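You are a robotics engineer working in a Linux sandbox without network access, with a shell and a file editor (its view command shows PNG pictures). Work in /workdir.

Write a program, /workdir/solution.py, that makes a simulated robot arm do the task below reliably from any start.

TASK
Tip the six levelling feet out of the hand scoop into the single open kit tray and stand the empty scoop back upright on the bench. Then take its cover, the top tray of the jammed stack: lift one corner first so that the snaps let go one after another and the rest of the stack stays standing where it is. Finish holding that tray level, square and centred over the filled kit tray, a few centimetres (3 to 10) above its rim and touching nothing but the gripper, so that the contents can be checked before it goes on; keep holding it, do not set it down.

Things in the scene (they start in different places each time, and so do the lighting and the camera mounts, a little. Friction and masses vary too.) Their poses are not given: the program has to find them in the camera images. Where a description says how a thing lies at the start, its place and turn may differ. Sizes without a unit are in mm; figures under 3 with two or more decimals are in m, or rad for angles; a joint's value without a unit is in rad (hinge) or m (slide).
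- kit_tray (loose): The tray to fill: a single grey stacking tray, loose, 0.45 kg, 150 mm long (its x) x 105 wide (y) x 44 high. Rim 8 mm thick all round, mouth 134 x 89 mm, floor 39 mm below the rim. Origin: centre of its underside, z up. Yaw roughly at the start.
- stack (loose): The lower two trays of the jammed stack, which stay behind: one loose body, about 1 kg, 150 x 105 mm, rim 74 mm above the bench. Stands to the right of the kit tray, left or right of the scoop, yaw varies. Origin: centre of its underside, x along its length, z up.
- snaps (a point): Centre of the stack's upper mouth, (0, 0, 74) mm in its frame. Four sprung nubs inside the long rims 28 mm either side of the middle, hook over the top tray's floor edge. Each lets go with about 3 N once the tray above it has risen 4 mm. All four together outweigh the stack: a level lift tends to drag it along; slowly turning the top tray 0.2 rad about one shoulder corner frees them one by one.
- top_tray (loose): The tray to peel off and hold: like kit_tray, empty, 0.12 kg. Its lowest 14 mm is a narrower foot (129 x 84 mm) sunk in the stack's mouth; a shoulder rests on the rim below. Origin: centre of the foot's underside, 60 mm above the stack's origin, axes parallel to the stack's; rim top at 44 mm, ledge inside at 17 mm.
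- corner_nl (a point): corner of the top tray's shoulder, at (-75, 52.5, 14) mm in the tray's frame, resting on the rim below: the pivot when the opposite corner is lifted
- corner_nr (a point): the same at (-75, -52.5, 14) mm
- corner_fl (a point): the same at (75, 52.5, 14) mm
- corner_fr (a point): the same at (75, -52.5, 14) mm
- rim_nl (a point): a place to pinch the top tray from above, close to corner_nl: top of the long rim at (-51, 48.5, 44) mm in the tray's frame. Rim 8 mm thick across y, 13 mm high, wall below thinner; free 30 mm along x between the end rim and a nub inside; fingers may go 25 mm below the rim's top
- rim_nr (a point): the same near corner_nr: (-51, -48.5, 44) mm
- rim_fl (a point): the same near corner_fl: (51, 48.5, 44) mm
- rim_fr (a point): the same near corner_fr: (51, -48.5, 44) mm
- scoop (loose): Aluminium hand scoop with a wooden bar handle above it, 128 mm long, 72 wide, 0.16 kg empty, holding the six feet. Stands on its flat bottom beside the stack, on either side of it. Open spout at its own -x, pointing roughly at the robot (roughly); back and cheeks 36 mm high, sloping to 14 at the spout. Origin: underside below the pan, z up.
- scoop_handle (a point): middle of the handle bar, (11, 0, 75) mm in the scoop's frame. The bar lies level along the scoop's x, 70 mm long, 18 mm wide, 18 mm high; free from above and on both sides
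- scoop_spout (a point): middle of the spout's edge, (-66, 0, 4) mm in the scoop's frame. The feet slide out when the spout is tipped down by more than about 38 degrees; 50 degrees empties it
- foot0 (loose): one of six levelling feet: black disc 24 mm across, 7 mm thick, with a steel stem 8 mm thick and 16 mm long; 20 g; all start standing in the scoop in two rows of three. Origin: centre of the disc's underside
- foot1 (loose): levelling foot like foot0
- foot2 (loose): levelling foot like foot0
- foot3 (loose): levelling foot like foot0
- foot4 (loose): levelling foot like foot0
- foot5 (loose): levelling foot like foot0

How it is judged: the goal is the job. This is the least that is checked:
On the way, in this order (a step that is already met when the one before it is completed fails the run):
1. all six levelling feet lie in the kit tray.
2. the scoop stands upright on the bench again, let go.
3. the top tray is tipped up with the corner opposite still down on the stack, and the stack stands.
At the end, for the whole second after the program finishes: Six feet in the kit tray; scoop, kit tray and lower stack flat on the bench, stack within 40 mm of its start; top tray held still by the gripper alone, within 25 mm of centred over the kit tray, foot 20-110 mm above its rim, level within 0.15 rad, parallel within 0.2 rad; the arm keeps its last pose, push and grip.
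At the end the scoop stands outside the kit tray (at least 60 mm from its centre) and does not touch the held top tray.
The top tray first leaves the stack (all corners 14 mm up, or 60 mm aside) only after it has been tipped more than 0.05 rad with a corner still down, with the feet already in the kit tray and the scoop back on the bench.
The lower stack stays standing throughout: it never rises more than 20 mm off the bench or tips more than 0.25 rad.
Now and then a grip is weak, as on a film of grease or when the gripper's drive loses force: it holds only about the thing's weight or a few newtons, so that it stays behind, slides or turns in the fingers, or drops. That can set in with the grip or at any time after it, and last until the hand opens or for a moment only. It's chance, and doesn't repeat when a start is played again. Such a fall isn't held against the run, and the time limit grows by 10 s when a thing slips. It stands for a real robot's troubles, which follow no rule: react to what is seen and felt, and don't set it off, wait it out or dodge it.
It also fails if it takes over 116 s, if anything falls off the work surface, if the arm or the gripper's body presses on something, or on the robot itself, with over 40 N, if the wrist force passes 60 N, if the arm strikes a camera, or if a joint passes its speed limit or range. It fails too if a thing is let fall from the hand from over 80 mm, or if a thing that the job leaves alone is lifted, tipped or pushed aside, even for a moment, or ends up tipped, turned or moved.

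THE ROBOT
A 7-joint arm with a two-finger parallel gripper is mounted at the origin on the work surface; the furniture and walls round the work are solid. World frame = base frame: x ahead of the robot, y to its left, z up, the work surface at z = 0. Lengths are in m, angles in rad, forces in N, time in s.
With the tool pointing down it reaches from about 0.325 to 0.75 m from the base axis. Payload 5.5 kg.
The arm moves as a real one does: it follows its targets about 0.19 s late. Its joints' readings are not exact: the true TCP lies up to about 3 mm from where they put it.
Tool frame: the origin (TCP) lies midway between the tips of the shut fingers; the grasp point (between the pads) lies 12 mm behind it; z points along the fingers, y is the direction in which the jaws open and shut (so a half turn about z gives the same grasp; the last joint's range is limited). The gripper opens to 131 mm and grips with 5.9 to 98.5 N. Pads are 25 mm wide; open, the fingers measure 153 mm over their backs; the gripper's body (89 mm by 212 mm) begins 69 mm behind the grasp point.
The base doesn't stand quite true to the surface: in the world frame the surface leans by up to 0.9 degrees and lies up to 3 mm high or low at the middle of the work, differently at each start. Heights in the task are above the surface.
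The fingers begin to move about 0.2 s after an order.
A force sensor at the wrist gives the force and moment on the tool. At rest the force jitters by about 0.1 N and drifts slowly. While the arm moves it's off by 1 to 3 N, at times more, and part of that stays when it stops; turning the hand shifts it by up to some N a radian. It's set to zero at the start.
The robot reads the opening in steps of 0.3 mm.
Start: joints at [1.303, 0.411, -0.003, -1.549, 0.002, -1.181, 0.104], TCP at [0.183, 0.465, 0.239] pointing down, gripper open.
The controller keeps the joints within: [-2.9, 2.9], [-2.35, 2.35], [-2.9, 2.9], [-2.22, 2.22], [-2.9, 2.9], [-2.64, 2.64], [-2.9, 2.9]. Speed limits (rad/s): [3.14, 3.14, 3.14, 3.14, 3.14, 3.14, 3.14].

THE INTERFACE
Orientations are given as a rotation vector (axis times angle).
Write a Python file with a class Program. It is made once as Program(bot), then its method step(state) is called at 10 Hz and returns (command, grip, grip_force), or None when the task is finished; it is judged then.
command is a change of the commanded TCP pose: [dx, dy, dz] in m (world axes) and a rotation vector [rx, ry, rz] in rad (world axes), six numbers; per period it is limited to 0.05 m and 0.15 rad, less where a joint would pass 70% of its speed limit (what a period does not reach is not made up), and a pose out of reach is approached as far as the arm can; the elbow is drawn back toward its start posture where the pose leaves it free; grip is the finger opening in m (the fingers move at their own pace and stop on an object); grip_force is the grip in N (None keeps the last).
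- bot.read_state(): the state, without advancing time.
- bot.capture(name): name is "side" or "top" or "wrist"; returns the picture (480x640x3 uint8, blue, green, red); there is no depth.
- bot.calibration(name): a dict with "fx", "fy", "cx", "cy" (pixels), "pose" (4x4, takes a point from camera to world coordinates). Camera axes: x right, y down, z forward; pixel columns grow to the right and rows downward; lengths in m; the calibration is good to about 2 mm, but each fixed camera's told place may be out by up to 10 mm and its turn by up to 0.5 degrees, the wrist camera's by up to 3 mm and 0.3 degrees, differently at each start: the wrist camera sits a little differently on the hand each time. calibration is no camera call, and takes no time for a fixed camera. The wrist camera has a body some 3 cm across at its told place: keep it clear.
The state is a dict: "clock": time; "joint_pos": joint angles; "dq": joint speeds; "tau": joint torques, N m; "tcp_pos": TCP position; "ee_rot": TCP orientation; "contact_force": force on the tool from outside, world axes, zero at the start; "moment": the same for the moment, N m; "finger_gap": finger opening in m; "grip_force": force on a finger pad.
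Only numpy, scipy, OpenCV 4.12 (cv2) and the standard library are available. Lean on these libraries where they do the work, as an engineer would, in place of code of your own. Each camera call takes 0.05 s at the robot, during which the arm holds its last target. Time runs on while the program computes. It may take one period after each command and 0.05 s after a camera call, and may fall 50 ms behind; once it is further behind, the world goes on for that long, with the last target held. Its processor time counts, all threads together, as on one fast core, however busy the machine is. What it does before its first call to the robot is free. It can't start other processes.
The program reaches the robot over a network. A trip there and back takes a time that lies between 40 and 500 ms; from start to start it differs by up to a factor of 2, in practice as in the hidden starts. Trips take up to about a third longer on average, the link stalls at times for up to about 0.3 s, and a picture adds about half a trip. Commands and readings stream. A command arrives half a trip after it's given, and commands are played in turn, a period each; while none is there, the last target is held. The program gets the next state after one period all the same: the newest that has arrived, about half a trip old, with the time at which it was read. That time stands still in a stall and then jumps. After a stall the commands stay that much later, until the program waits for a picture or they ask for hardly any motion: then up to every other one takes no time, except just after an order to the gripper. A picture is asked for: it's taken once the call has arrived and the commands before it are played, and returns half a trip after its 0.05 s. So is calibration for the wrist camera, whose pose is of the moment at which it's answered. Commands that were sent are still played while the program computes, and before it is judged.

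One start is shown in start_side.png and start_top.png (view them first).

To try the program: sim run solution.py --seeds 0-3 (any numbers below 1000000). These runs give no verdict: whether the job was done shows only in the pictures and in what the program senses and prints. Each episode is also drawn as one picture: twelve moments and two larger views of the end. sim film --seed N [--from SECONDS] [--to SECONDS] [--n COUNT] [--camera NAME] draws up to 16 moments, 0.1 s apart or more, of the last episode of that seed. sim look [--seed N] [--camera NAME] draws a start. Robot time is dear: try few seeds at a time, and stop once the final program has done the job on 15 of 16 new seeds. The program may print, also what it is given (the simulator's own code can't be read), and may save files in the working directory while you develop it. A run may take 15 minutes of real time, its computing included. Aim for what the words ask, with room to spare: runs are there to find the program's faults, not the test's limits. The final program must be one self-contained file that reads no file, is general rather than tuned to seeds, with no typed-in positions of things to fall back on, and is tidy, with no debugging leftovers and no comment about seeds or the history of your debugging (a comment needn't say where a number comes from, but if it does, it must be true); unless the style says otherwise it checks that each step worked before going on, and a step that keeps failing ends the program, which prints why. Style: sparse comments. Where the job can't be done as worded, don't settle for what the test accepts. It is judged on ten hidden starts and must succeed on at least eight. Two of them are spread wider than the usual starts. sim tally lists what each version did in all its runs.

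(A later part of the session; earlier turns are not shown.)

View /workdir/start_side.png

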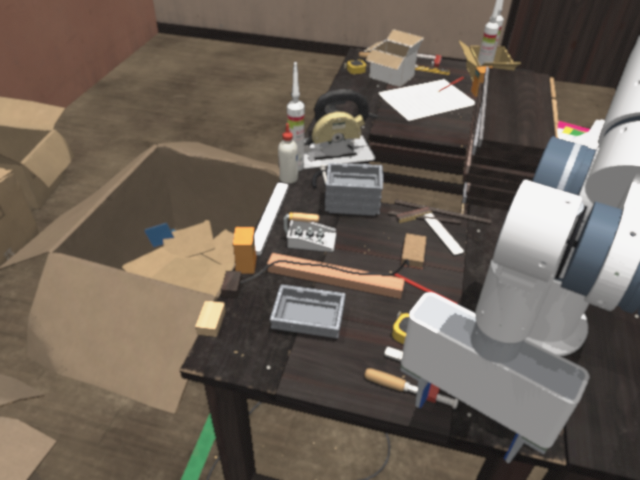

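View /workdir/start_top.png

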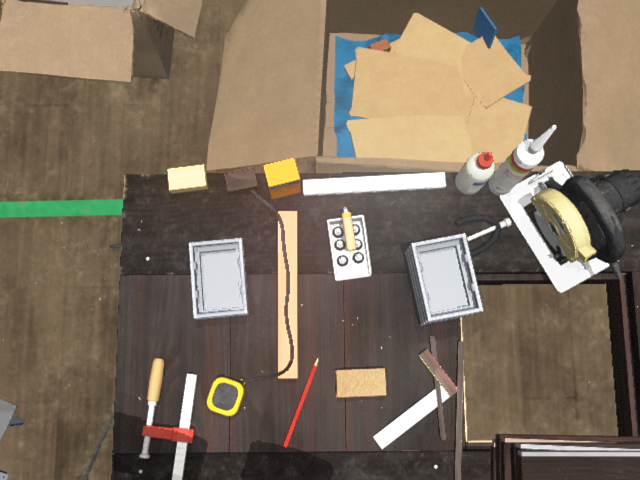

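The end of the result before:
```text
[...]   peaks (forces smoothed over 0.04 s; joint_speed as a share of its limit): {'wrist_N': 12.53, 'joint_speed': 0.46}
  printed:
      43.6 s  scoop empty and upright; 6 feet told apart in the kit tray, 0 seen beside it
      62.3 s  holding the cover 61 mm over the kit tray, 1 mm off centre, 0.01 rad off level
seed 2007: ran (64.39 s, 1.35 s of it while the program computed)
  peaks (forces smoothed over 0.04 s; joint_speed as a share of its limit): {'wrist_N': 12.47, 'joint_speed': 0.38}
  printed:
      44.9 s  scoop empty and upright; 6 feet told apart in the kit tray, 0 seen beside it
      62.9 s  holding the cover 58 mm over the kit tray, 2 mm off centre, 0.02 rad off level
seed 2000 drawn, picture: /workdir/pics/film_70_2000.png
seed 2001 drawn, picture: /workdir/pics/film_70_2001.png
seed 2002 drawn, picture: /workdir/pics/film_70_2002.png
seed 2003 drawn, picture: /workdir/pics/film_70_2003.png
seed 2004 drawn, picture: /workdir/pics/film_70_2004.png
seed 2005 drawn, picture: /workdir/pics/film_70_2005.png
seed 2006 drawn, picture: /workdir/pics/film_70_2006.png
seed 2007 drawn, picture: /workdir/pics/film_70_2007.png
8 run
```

```bash
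cd /workdir && sim run solution.py --seeds 2008-2015 2>&1 | tee fin2.txt; cat sheet.py
```

```text
seed 2008: ran (66.58 s, 1.5 s of it while the program computed)
  peaks (forces smoothed over 0.04 s; joint_speed as a share of its limit): {'wrist_N': 11.16, 'joint_speed': 0.38}
  printed:
      40.0 s  scoop empty and upright; 5 feet told apart in the kit tray, 0 seen beside it
      46.9 s  cover: the grip fell to 13 N
      65.1 s  holding the cover 59 mm over the kit tray, 1 mm off centre, 0.01 rad off level
seed 2009: ran (57.58 s, 1.04 s of it while the program computed)
  peaks (forces smoothed over 0.04 s; joint_speed as a share of its limit): {'wrist_N': 12.27, 'joint_speed': 0.4}
  printed:
      38.7 s  scoop empty and upright; 5 feet told apart in the kit tray, 0 seen beside it
      56.1 s  holding the cover 60 mm over the kit tray, 1 mm off centre, 0.00 rad off level
seed 2010: ran (63.17 s, 0.99 s of it while the program computed)
  peaks (forces smoothed over 0.04 s; joint_speed as a share of its limit): {'wrist_N': 27.83, 'joint_speed': 0.3}
  printed:
      44.2 s  scoop empty and upright; 6 feet told apart in the kit tray, 0 seen beside it
      61.7 s  holding the cover 61 mm over the kit tray, 1 mm off centre, 0.00 rad off level
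seed 2011: ran (57.77 s, 1.14 s of it while the program computed)
  peaks (forces smoothed over 0.04 s; joint_speed as a share of its limit): {'wrist_N': 13.7, 'joint_speed': 0.49}
  printed:
      39.5 s  scoop empty and upright; 4 feet told apart in the kit tray, 0 seen beside it
      56.4 s  holding the cover 61 mm over the kit tray, 1 mm off centre, 0.01 rad off level
seed 2012: ran (58.42 s, 0.93 s of it while the program computed)
  peaks (forces smoothed over 0.04 s; joint_speed as a share of its limit): {'wrist_N': 13.36, 'joint_speed': 0.31}
  printed:
      39.1 s  scoop empty and upright; 6 feet told apart in the kit tray, 0 seen beside it
      57.0 s  holding the cover 60 mm over the kit tray, 1 mm off centre, 0.00 rad off level
seed 2013: ran (58.29 s, 1.68 s of it while the program computed)
  peaks (forces smoothed over 0.04 s; joint_speed as a share of its limit): {'wrist_N': 12.3, 'joint_speed': 0.42}
  printed:
      38.8 s  scoop empty and upright; 5 feet told apart in the kit tray, 0 seen beside it
      56.8 s  holding the cover 61 mm over the kit tray, 1 mm off centre, 0.01 rad off level
seed 2014: ran (62.52 s, 1.19 s of it while the program computed)
  peaks (forces smoothed over 0.04 s; joint_speed as a share of its limit): {'wrist_N': 18.88, 'joint_speed': 0.47}
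  printed:
      40.2 s  scoop empty and upright; 4 feet told apart in the kit tray, 0 seen beside it
      61.1 s  holding the cover 60 mm over the kit tray, 1 mm off centre, 0.01 rad off level
seed 2015: ran (57.99 s, 0.94 s of it while the program computed)
  peaks (forces smoothed over 0.04 s; joint_speed as a share of its limit): {'wrist_N': 14.52, 'joint_speed': 0.49}
  printed:
      40.0 s  scoop empty and upright; 4 feet told apart in the kit tray, 0 seen beside it
      56.5 s  holding the cover 60 mm over the kit tray, 1 mm off centre, 0.00 rad off level
seed 2008 drawn, picture: /workdir/pics/film_78_2008.png
seed 2009 drawn, picture: /workdir/pics/film_78_2009.png
seed 2010 drawn, picture: /workdir/pics/film_78_2010.png
seed 2011 drawn, picture: /workdir/pics/film_78_2011.png
seed 2012 drawn, picture: /workdir/pics/film_78_2012.png
seed 2013 drawn, picture: /workdir/pics/film_78_2013.png
seed 2014 drawn, picture: /workdir/pics/film_78_2014.png
seed 2015 drawn, picture: /workdir/pics/film_78_2015.png
8 run
import sys,cv2,numpy as np
o=[cv2.imread(f)[675:] for f in sys.argv[1:]]
if len(o)%2:o.append(o[0]*0)
cv2.imwrite('m.png',cv2.resize(np.vstack([np.hstack(o[i:i+2]) for i in range(0,len(o),2)]),None,fx=.8,fy=.8,interpolation=cv2.INTER_AREA))
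```

```bash
cd /workdir && cat fin1.txt fin2.txt | awk '/^seed .*ran/{s=$2; sub(":","",s)} /scoop empty/{print s,$1}' > kt.txt; while read s t; do a=$(python3 -c "print(round($t-0.3,1))"); sim film --seed $s --from $a --to $t --n 1 --camera wrist | tail -1; done < kt.txt | tee kf.txt; python3 sheet.py pics/film_70_200[0-7].png; cp m.png e1.png;  python3 sheet.py pics/film_78_20*.png; cp m.png e2.png
```

View /workdir/e1.png

View /workdir/e2.png

```text
picture: /workdir/pics/part_8_2000.png
picture: /workdir/pics/part_9_2001.png
picture: /workdir/pics/part_10_2002.png
picture: /workdir/pics/part_11_2003.png
picture: /workdir/pics/part_12_2004.png
picture: /workdir/pics/part_13_2005.png
picture: /workdir/pics/part_14_2006.png
picture: /workdir/pics/part_15_2007.png
picture: /workdir/pics/part_16_2008.png
picture: /workdir/pics/part_17_2009.png
picture: /workdir/pics/part_18_2010.png
picture: /workdir/pics/part_19_2011.png
picture: /workdir/pics/part_20_2012.png
picture: /workdir/pics/part_21_2013.png
picture: /workdir/pics/part_22_2014.png
picture: /workdir/pics/part_23_2015.png
```

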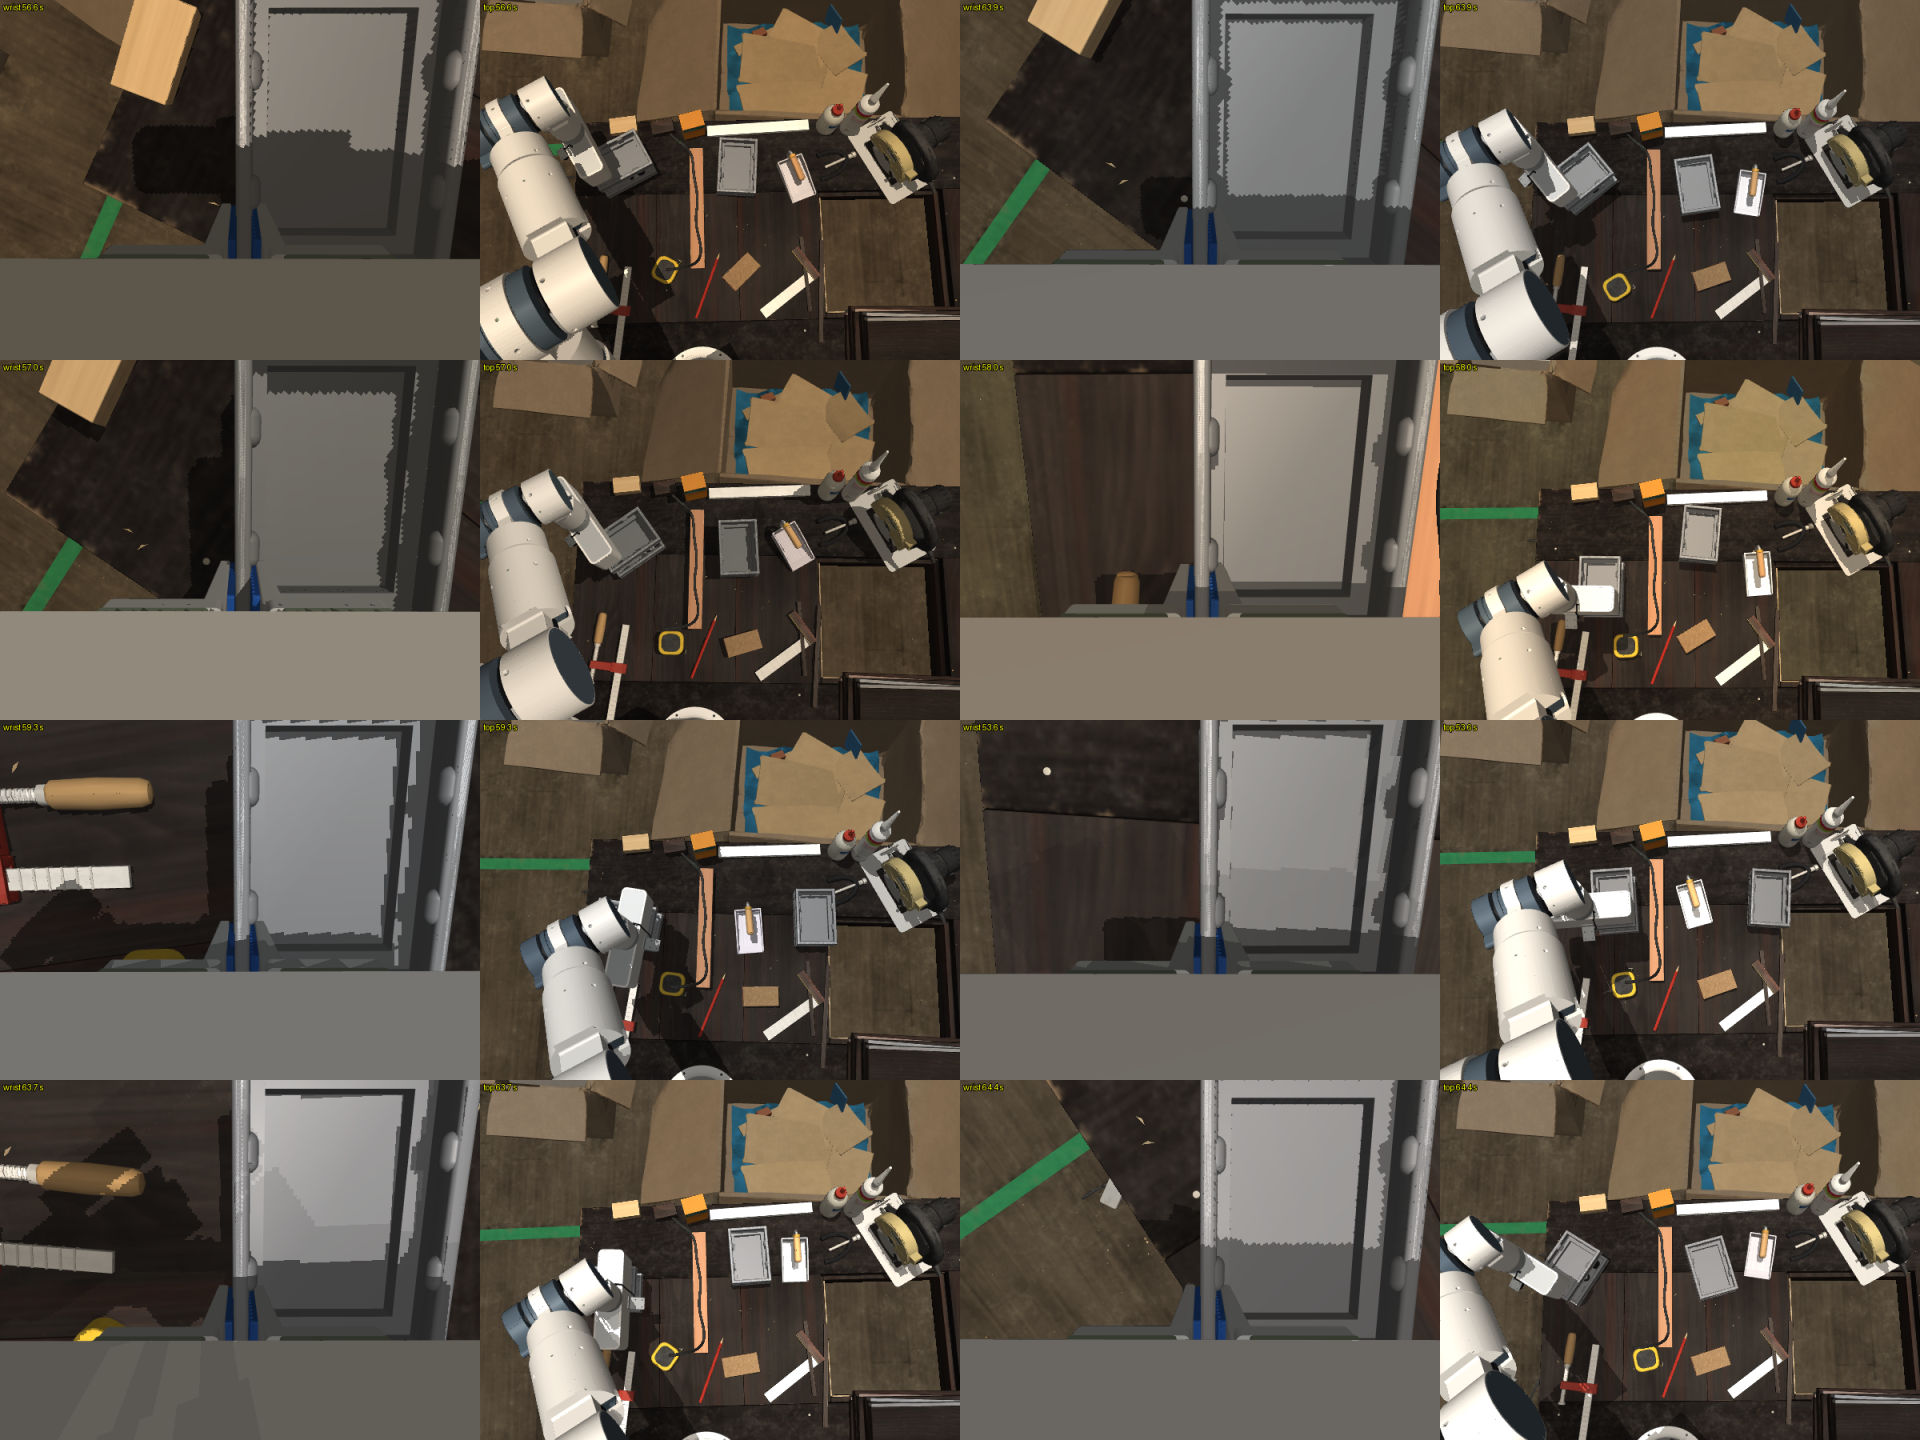

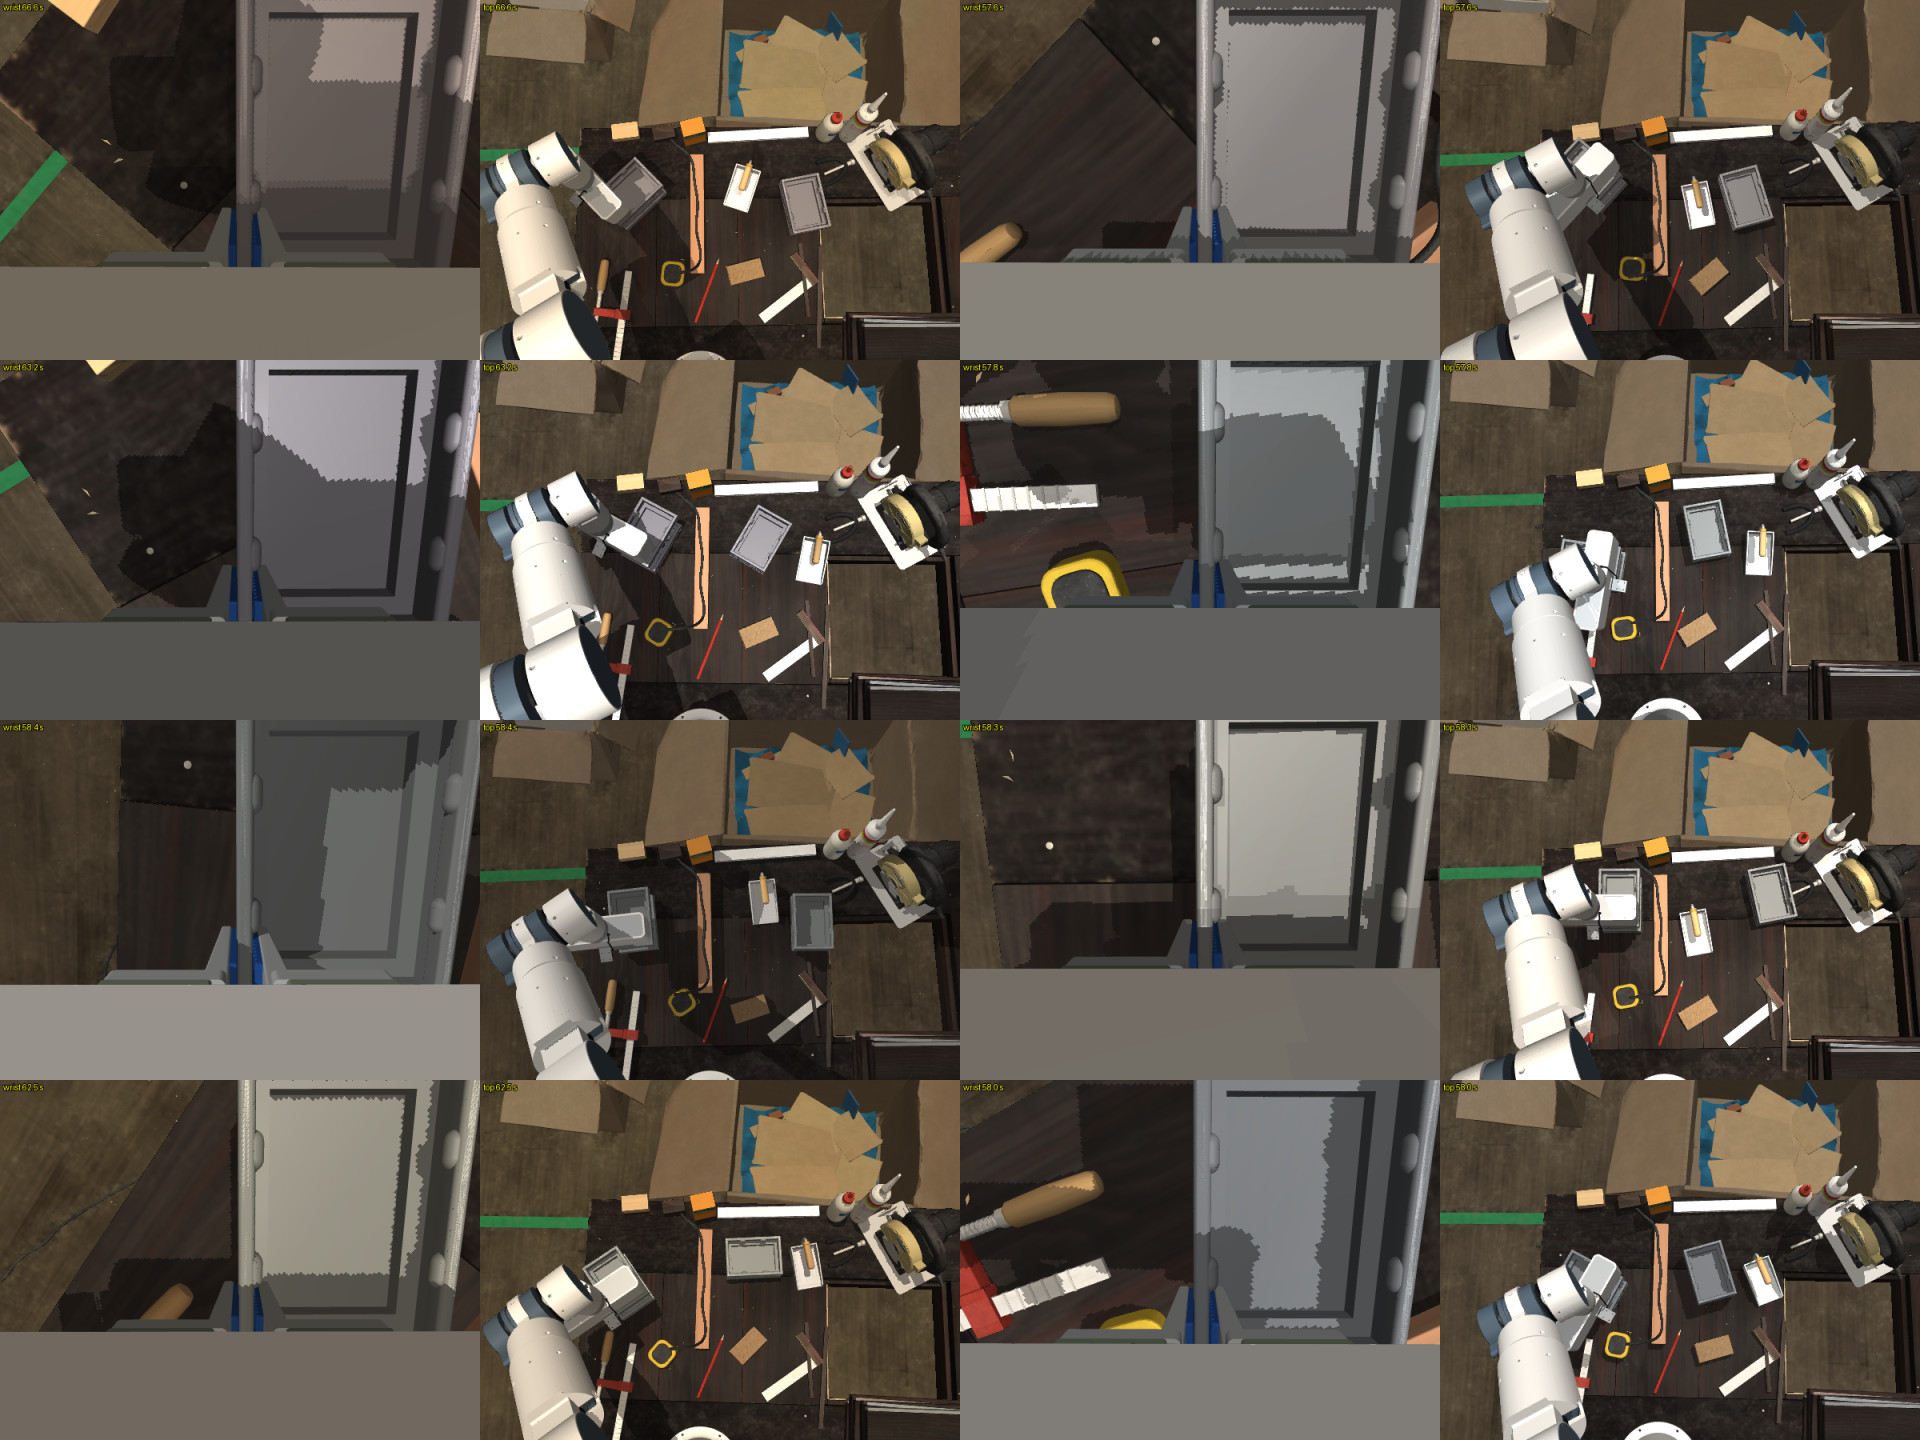

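```bash
cd /workdir && python3 -c "
import cv2,numpy as np
fs=[l.split()[-1] for l in open('kf.txt')]
o=[cv2.imread(f) for f in fs]; print(o[0].shape)
h,w=o[0].shape[:2]
c=[]
for f,i in zip(fs,o):
    i=cv2.resize(i,(640,480),interpolation=cv2.INTER_CUBIC)[40:320,170:470]
    i=cv2.resize((255*(i/255.)**.6).astype(np.uint8),None,fx=1.5,fy=1.5,interpolation=cv2.INTER_CUBIC); cv2.putText(i,f[-8:-4],(5,20),0,.7,(0,255,255),2); c.append(i)
cv2.imwrite('m.png',np.vstack([np.hstack(c[k:k+4]) for k in range(0,16,4)]))"
```

View /workdir/m.png

```bash
cd /workdir && sim run dev.py --seeds 2010 2>&1 | tail; cat tr.py
```

```text
(450, 1200, 3)
```

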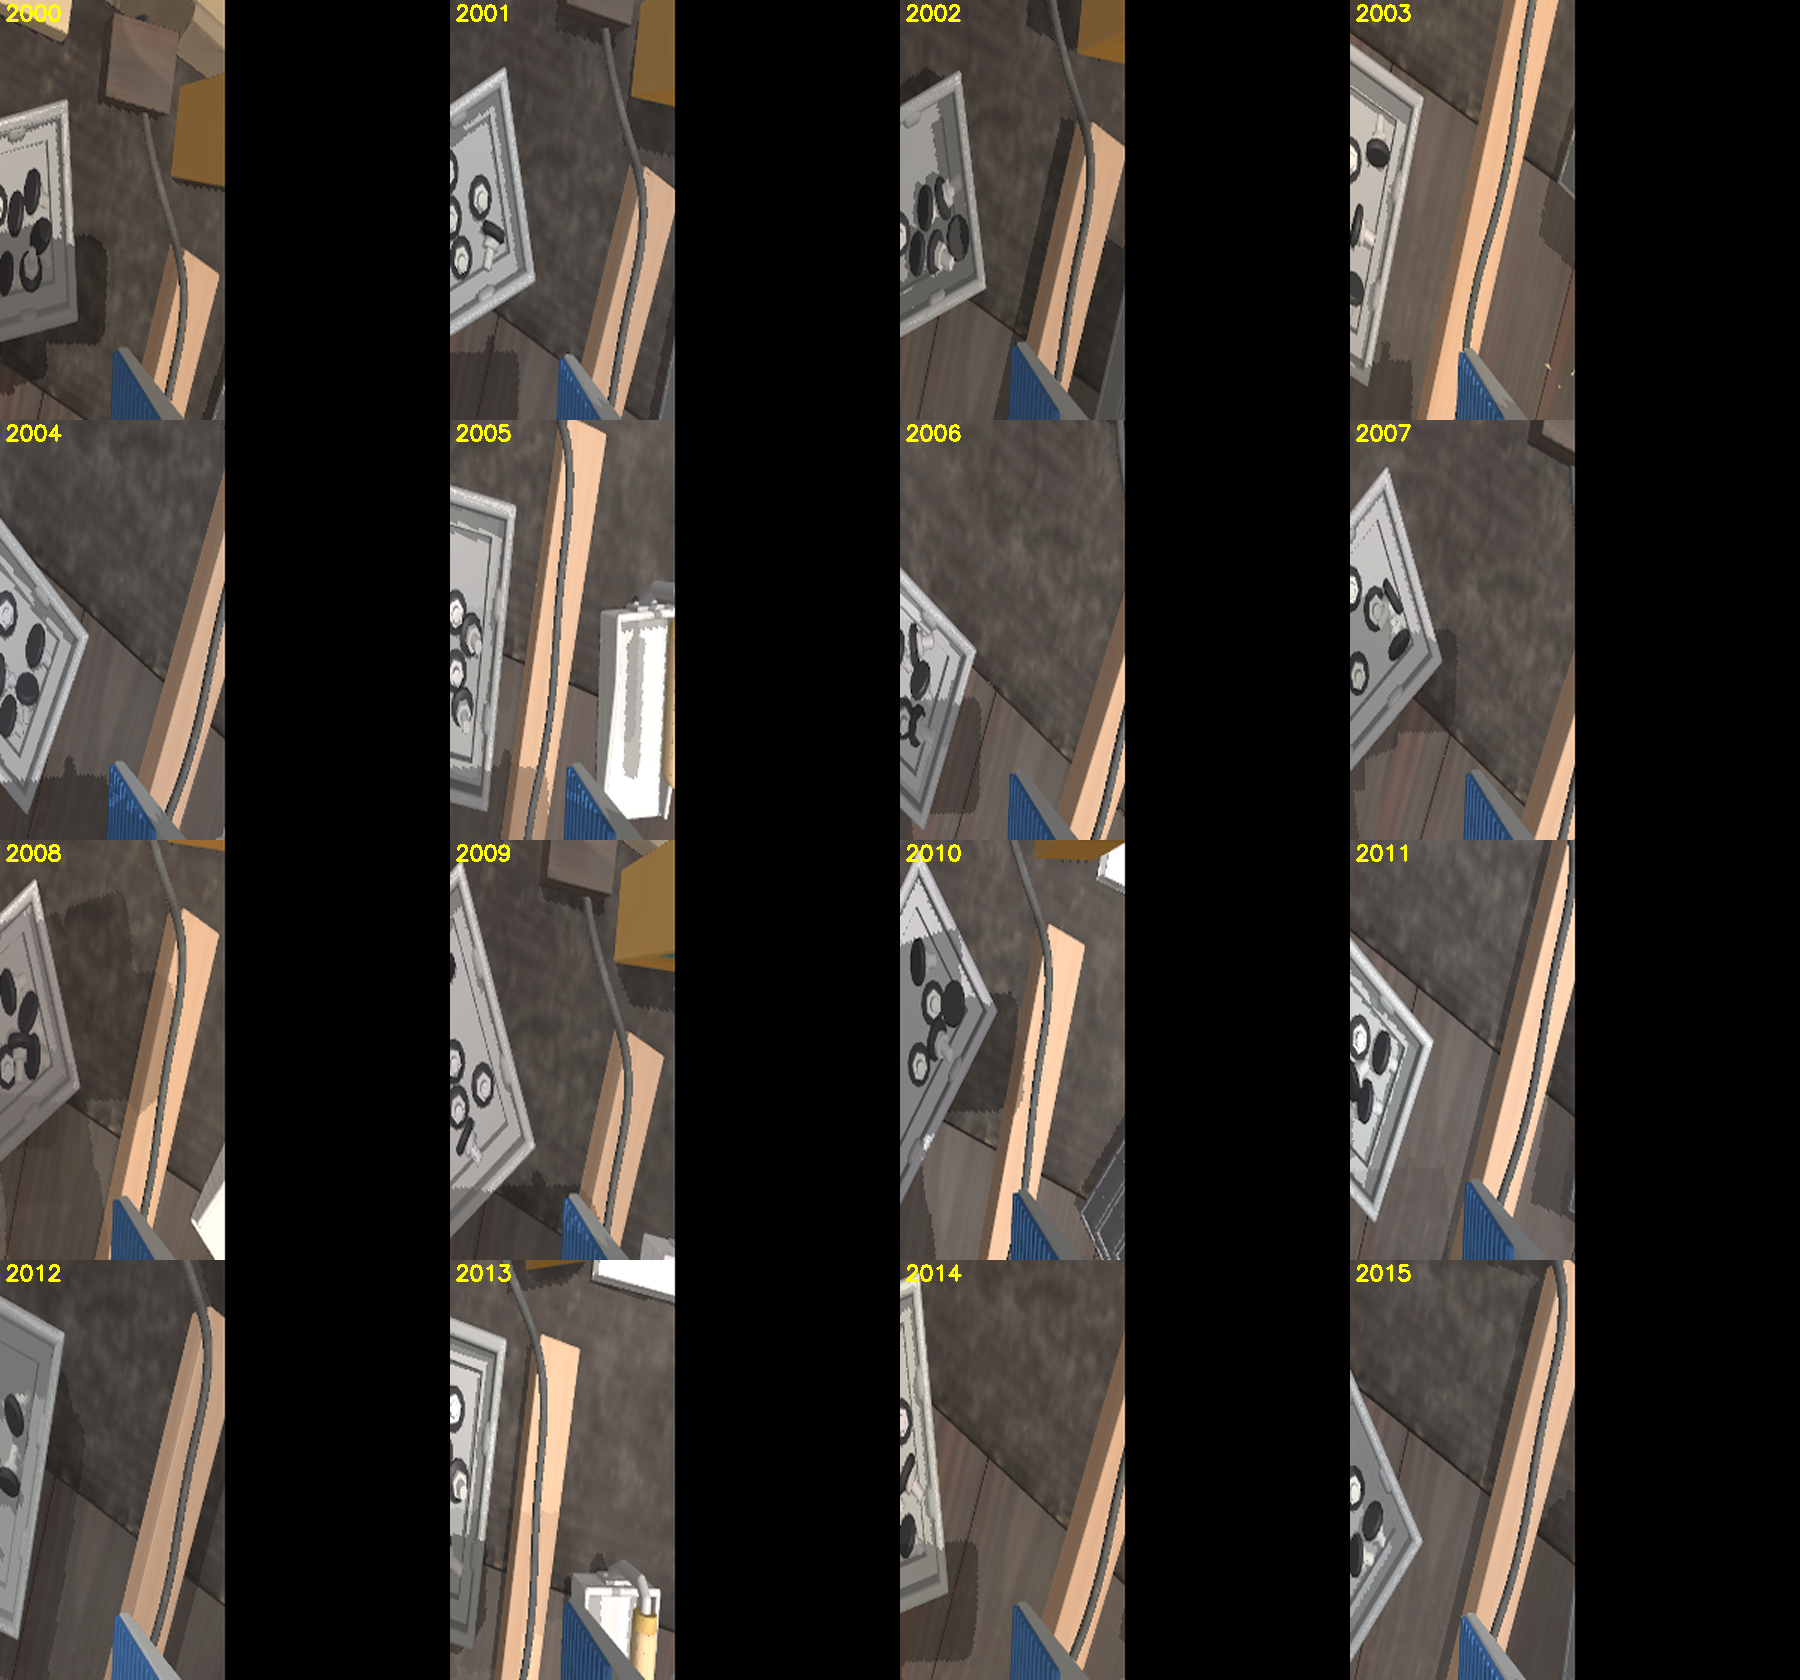

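```text
      12.6 s  scoop: the grip fell to 6 N
      28.6     .held [0.0518 0.0028] 0.7257 -2.5515
      35.4     .held [-0.0412  0.0049] 0.6818 -0.2128
      43.3     .held [-0.04    0.0049] 0.6364 -1.3573
      52.2 s  scoop empty and upright; 4 feet told apart in the kit tray, 0 seen beside it
      59.2 s  cover: the grip fell to 5 N
      63.5     .cover [ 0.5518 -0.1509  0.0558] [ 0.      0.     -0.5136]
      78.0 s  holding the cover 61 mm over the kit tray, 1 mm off centre, 0.00 rad off level
seed 2010 drawn, picture: /workdir/pics/film_79_2010.png
1 run
import sys,pickle,numpy as np
np.set_printoptions(precision=3,suppress=True,linewidth=200)
L=__import__('ld').load(sys.argv[1])
k=int(sys.argv[4]) if len(sys.argv)>4 else 1
for st,T,o,f in L['st'][::k]:
    if float(sys.argv[2])<=st['clock']<=float(sys.argv[3]): print(f"{st['clock']:.2f}",(st['tcp_pos']*1000).round(1),((st['tcp_pos']-T[:3,3])*1000).round(1),st['contact_force'].round(1),st['moment'].round(2),o,f,round(st['finger_gap']*1000,1),round(st['grip_force'],1))
```

```bash
cd /workdir && python3 -c "
import cv2,numpy as np
fs=[l.split()[-1] for l in open('kf.txt')]
c=[]
for f in fs:
    i=cv2.imread(f)[30:300,165:435]
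    i=cv2.resize((255*(i/255.)**.7).astype(np.uint8),None,fx=1.7,fy=1.7,interpolation=cv2.INTER_CUBIC); cv2.putText(i,f[-8:-4],(5,20),0,.7,(0,255,255),2); c.append(i)
cv2.imwrite('m.png',np.vstack([np.hstack(c[k:k+4]) for k in range(0,16,4)]))"
f=$(ls -t d/*.pkl|head -1); python3 -c "
import numpy as np,ld
L=ld.load('$f')['st']
F=[(np.linalg.norm(s[0]['contact_force']),s[0]['clock'],s[0]['contact_force'].round(1)) for s in L]
for x in sorted(F,key=lambda x:-x[0])[:12]: print(x)"; sim tally | tail -30
```

View /workdir/m.png

```text
(np.float64(6.202848911906321), 68.3333, array([3.4, 0.5, 5.2]))
(np.float64(5.151967816739028), 68.2333, array([ 2.3, -2. ,  4.1]))
(np.float64(4.799437682572138), 24.6667, array([ 2.4, -1.2, -4. ]))
(np.float64(4.784092796484886), 68.15, array([ 2.2, -2. ,  3.7]))
(np.float64(4.7614704305466296), 12.475, array([1.6, 0.7, 4.4]))
(np.float64(4.524026922640949), 23.3, array([ 1.1,  0.8, -4.3]))
(np.float64(4.362229180439699), 67.9667, array([ 1.9, -0.6,  3.9]))
(np.float64(4.30052974112247), 23.4, array([ 2.2, -0. , -3.7]))
(np.float64(4.2550775947368304), 68.4417, array([3.4, 2.4, 1. ]))
(np.float64(4.241067090190621), 53.725, array([ 3.9,  1.6, -0.5]))
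(np.float64(4.173334676618107), 21.5083, array([ 2.2,  0.6, -3.5]))
(np.float64(4.148906904125791), 69.0417, array([ 2.2, -0.7, -3.5]))
versions 1-18: 36 runs
version 19, i4.py: 1 runs, on seeds 34; peak wrist force 14 N, highest fall 24 mm, largest shift of a thing to be left alone 1 mm
version 20, i1.py: 1 runs, on seeds 31; peak wrist force 10 N, highest fall 27 mm, largest shift of a thing to be left alone 2 mm
version 21, i2.py: 1 runs, on seeds 36; peak wrist force 17 N, highest fall 22 mm, largest shift of a thing to be left alone 2 mm
version 22, i3.py: 1 runs, on seeds 37; peak wrist force 67 N, highest fall 68 mm, largest shift of a thing to be left alone 2 mm
version 23, i1.py: 1 runs, on seeds 32; peak wrist force 12 N, highest fall 24 mm, largest shift of a thing to be left alone 2 mm
version 24, i4.py: 1 runs, on seeds 38; peak wrist force 16 N, highest fall 26 mm, largest shift of a thing to be left alone 2 mm
version 25, solution.py: 16 runs, on seeds 1000-1015; peak wrist force 15 N, highest fall 28 mm, largest shift of a thing to be left alone 4 mm
version 26, dev.py: 1 runs, on seeds 1005; peak wrist force 13 N, highest fall 27 mm, largest shift of a thing to be left alone 2 mm
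version 27, solution.py as it stands: 17 runs, on seeds 1005,2000-2015; peak wrist force 28 N, highest fall 28 mm, largest shift of a thing to be left alone 3 mm
version 28, devi.py: 1 runs, on seeds 41; peak wrist force 19 N, highest fall 22 mm, largest shift of a thing to be left alone 2 mm
version 29, devi.py: 1 runs, on seeds 42; peak wrist force 6 N, highest fall 26 mm, largest shift of a thing to be left alone 2 mm
version 30, dev.py: 1 runs, on seeds 2010; peak wrist force 5 N, highest fall 28 mm, largest shift of a thing to be left alone 1 mm
```

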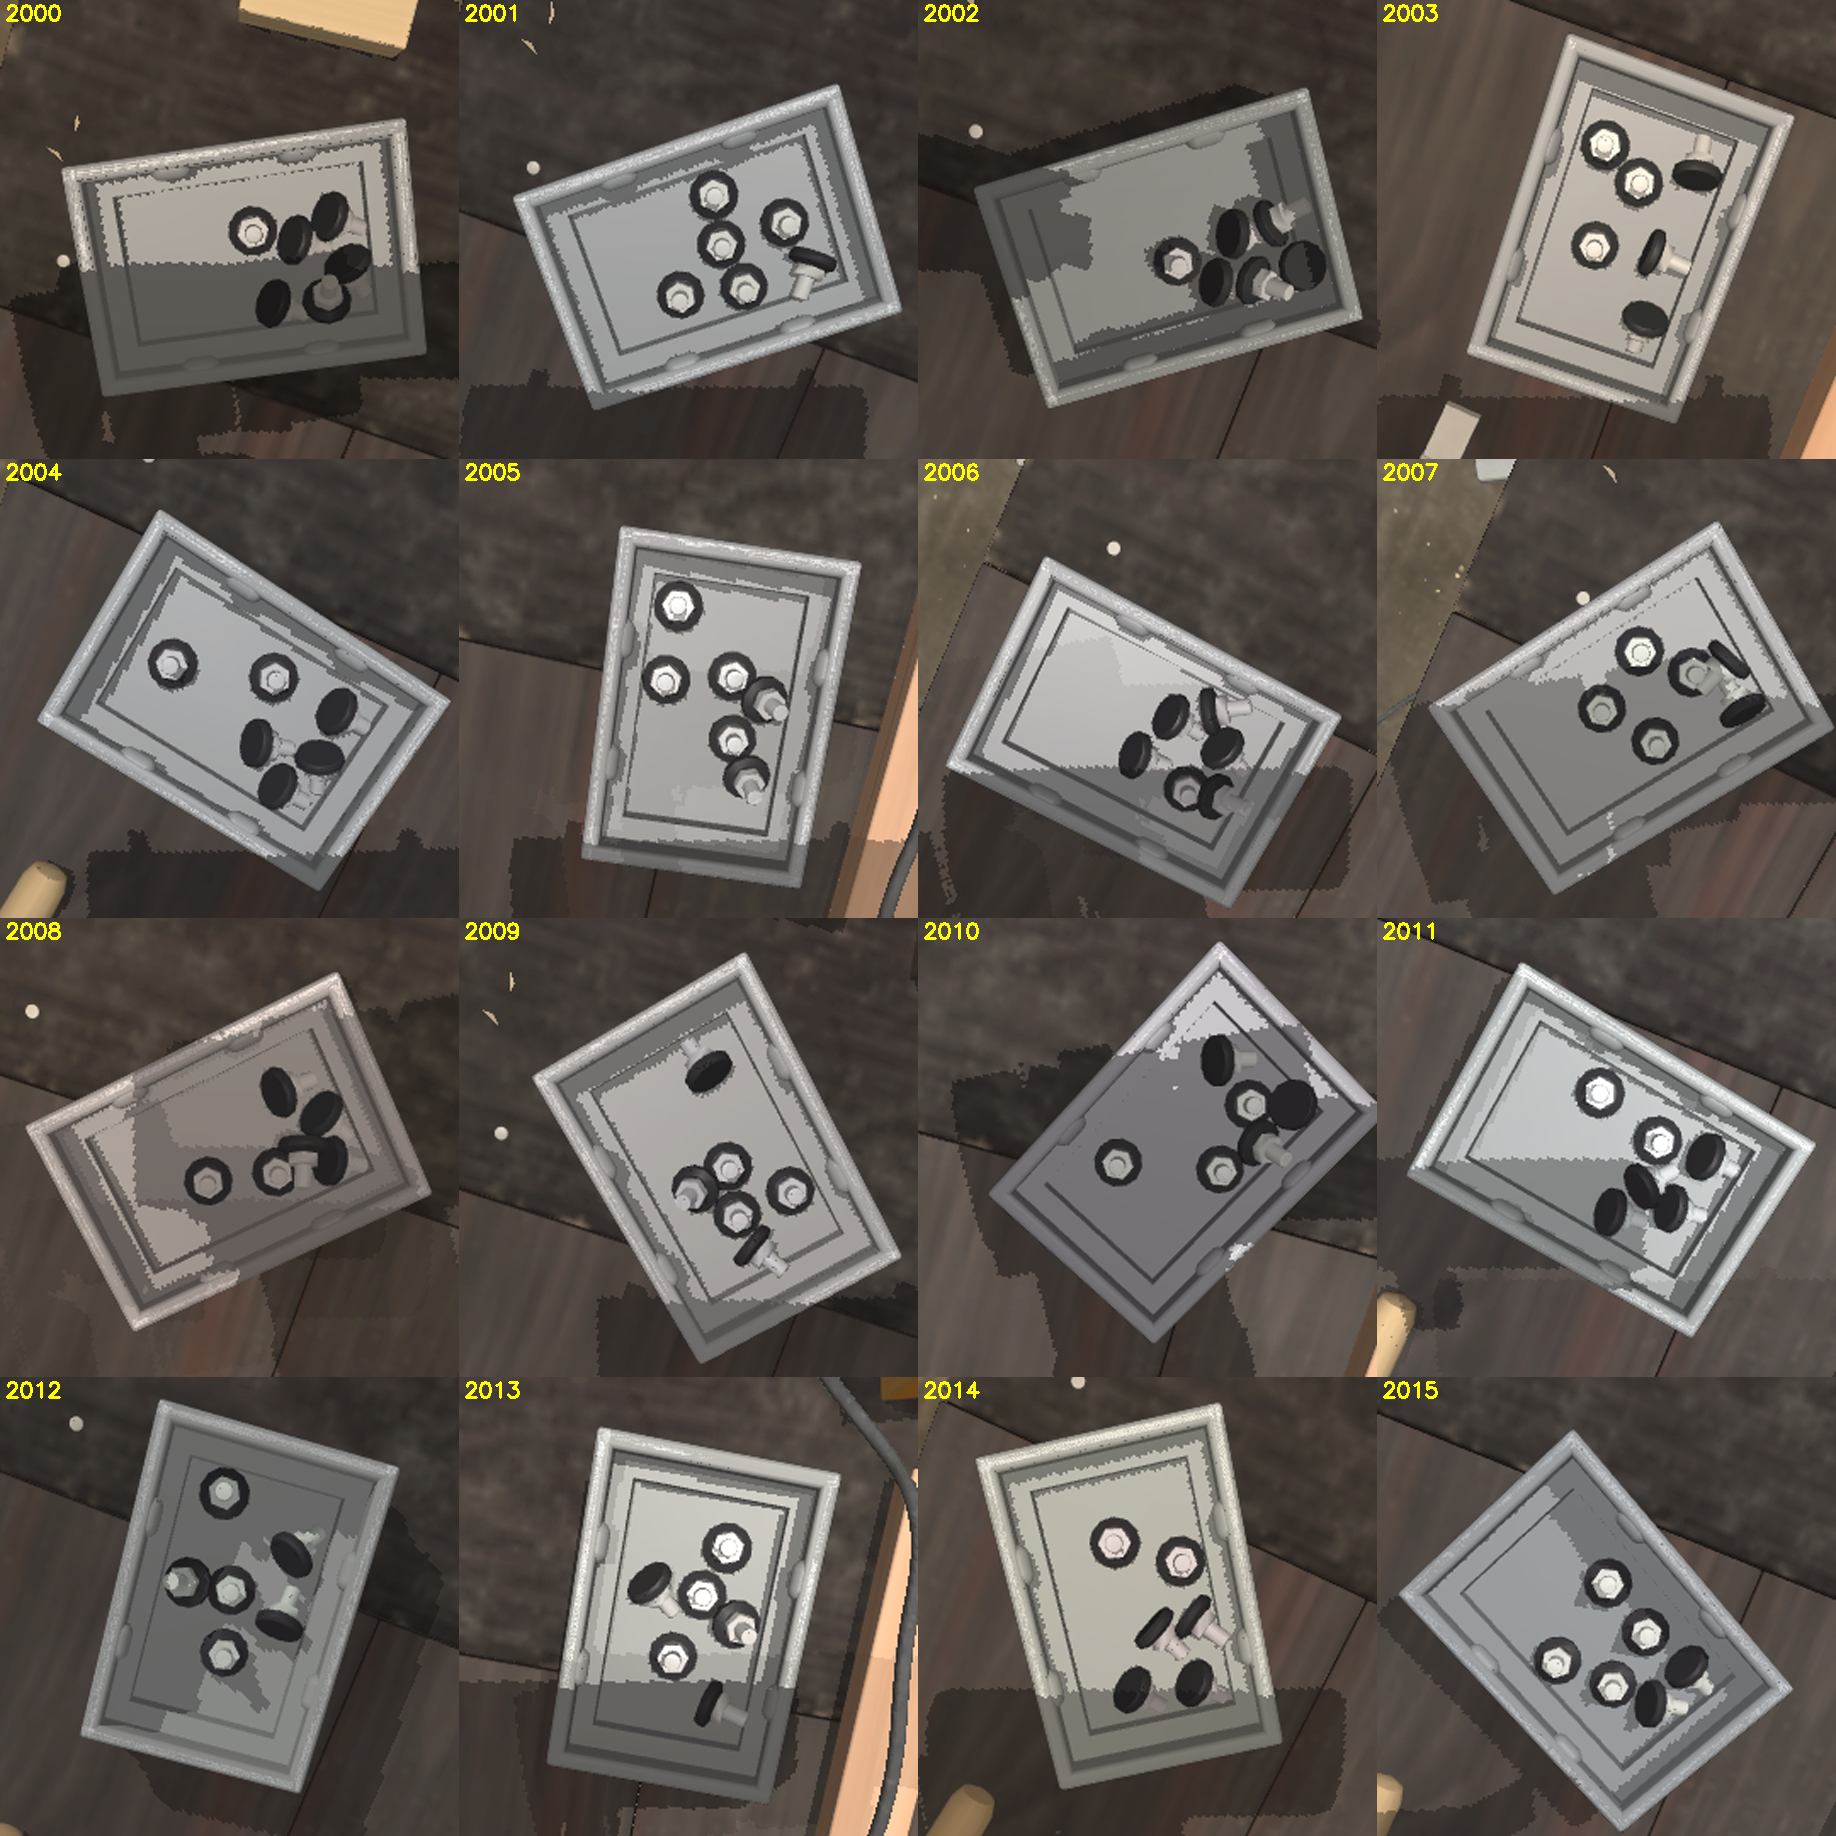

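```bash
cd /workdir && for s in 2000 2001 2003 2004 2006 2008 2011 2014; do e=$(cat fin1.txt fin2.txt | grep "^seed $s: ran" | sed 's/.*ran (\([0-9.]*\) s.*/\1/'); sim film --seed $s --from 0 --to $e --n 2 --camera top | tail -1; done > sf.txt; python3 -c "
import cv2,numpy as np
c=[]
for l in open('sf.txt'):
    f=l.split()[-1]; i=cv2.imread(f); a,b=i[:,:600],i[:,600:]
    d=np.clip(cv2.absdiff(a,b).astype(int)*3+a//5,0,255).astype(np.uint8); cv2.putText(d,f[-8:-4],(5,440),0,.7,(0,255,255),2); c.append(d)
c.append(c[0]*0)
cv2.imwrite('m.png',np.vstack([np.hstack(c[k:k+3]) for k in range(0,9,3)]))"; md5sum solution.py; grep -n -i -E "seed|debug|DBG|open\(|pickle|TODO" solution.py; python3 -m pyflakes solution.py 2>&1 | head; awk 'length>125' solution.py | wc -l; wc -l solution.py
```

View /workdir/m.png

```text
3a96e8105913e237efa0f0a2a8879882  solution.py
338:                                      recombination=0.9, polish=False, vectorized=True, updating="deferred", seed=0)
0
949 solution.py
```

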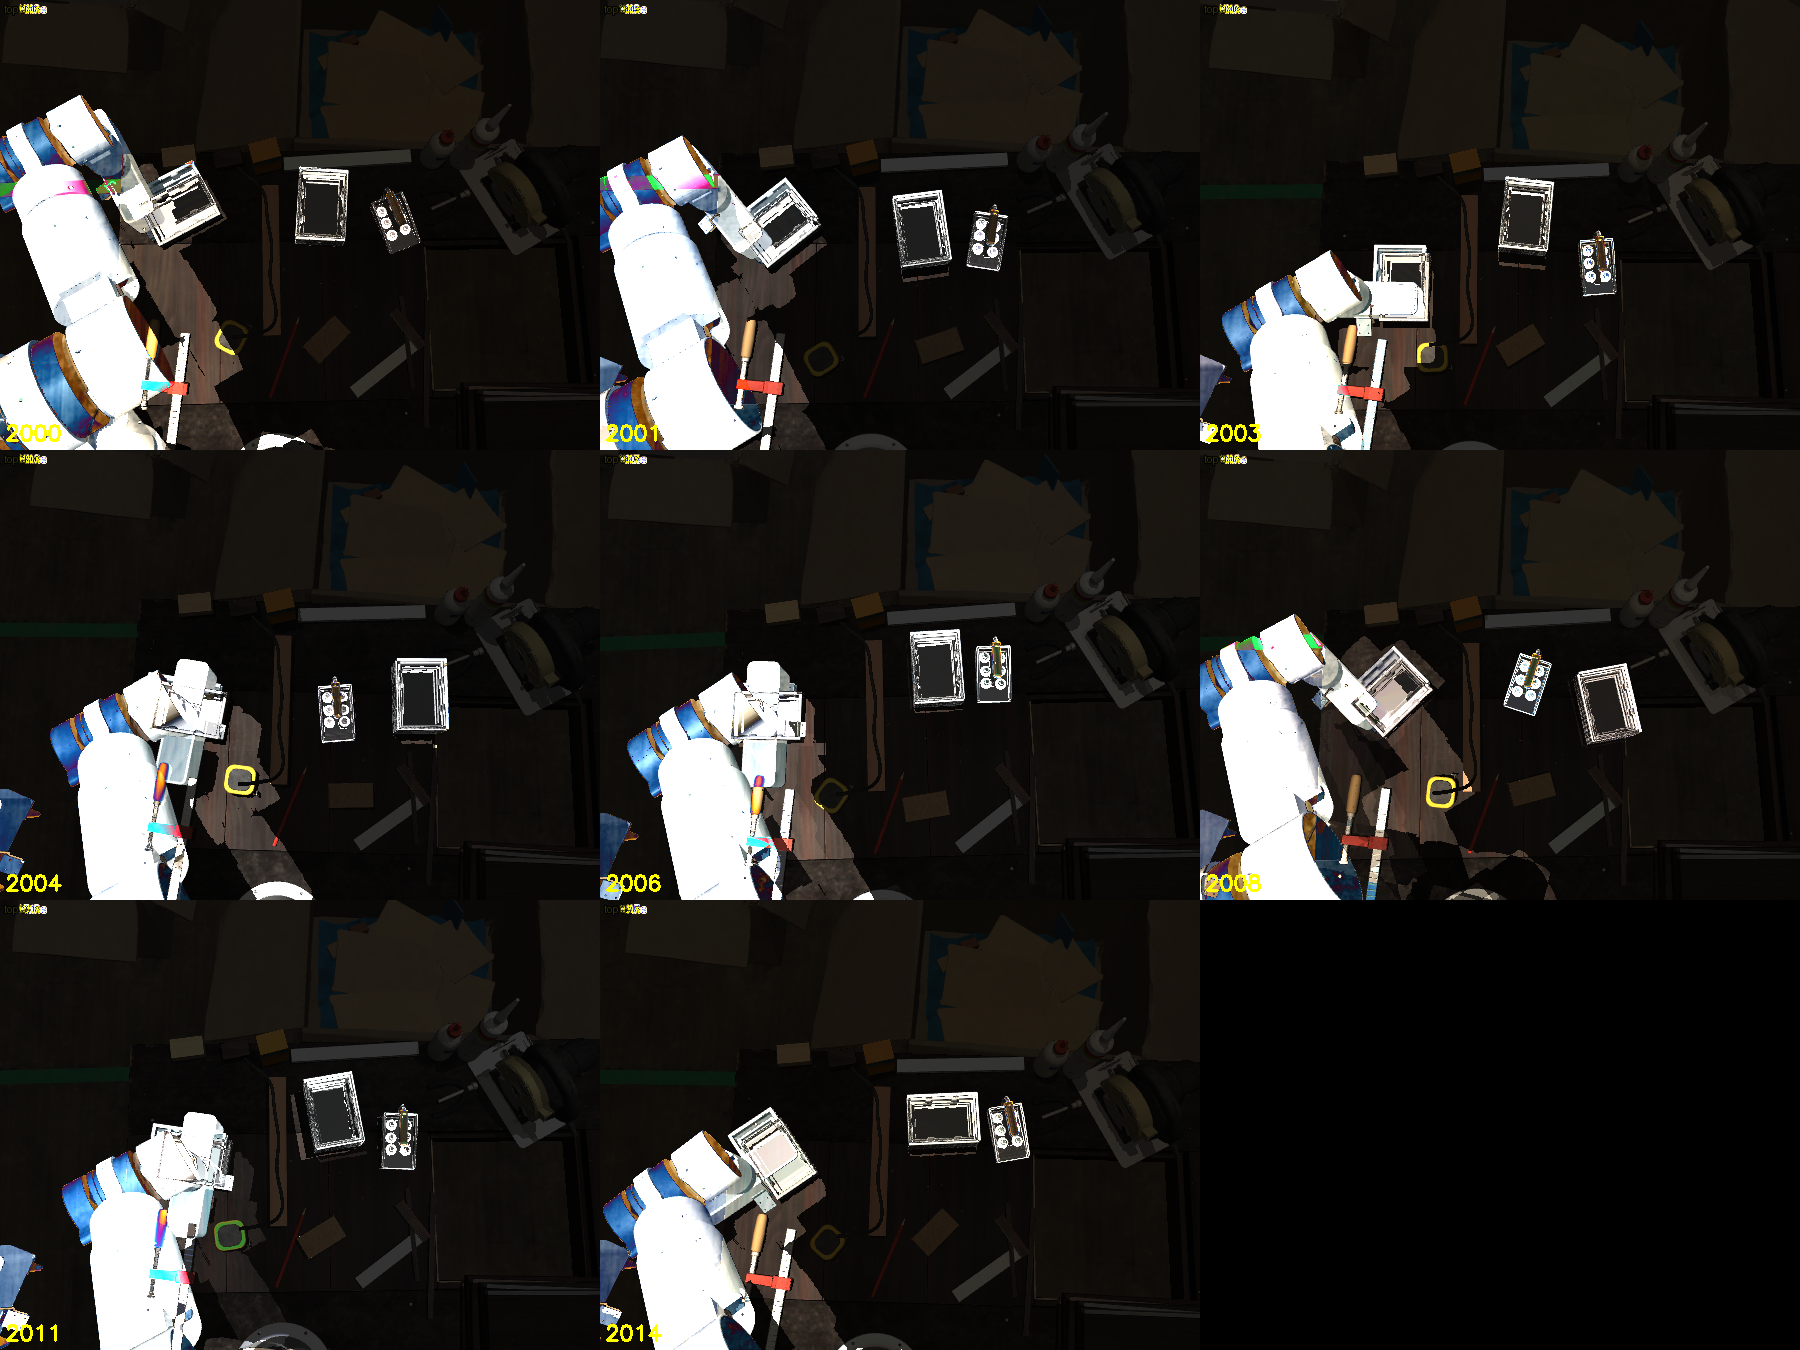

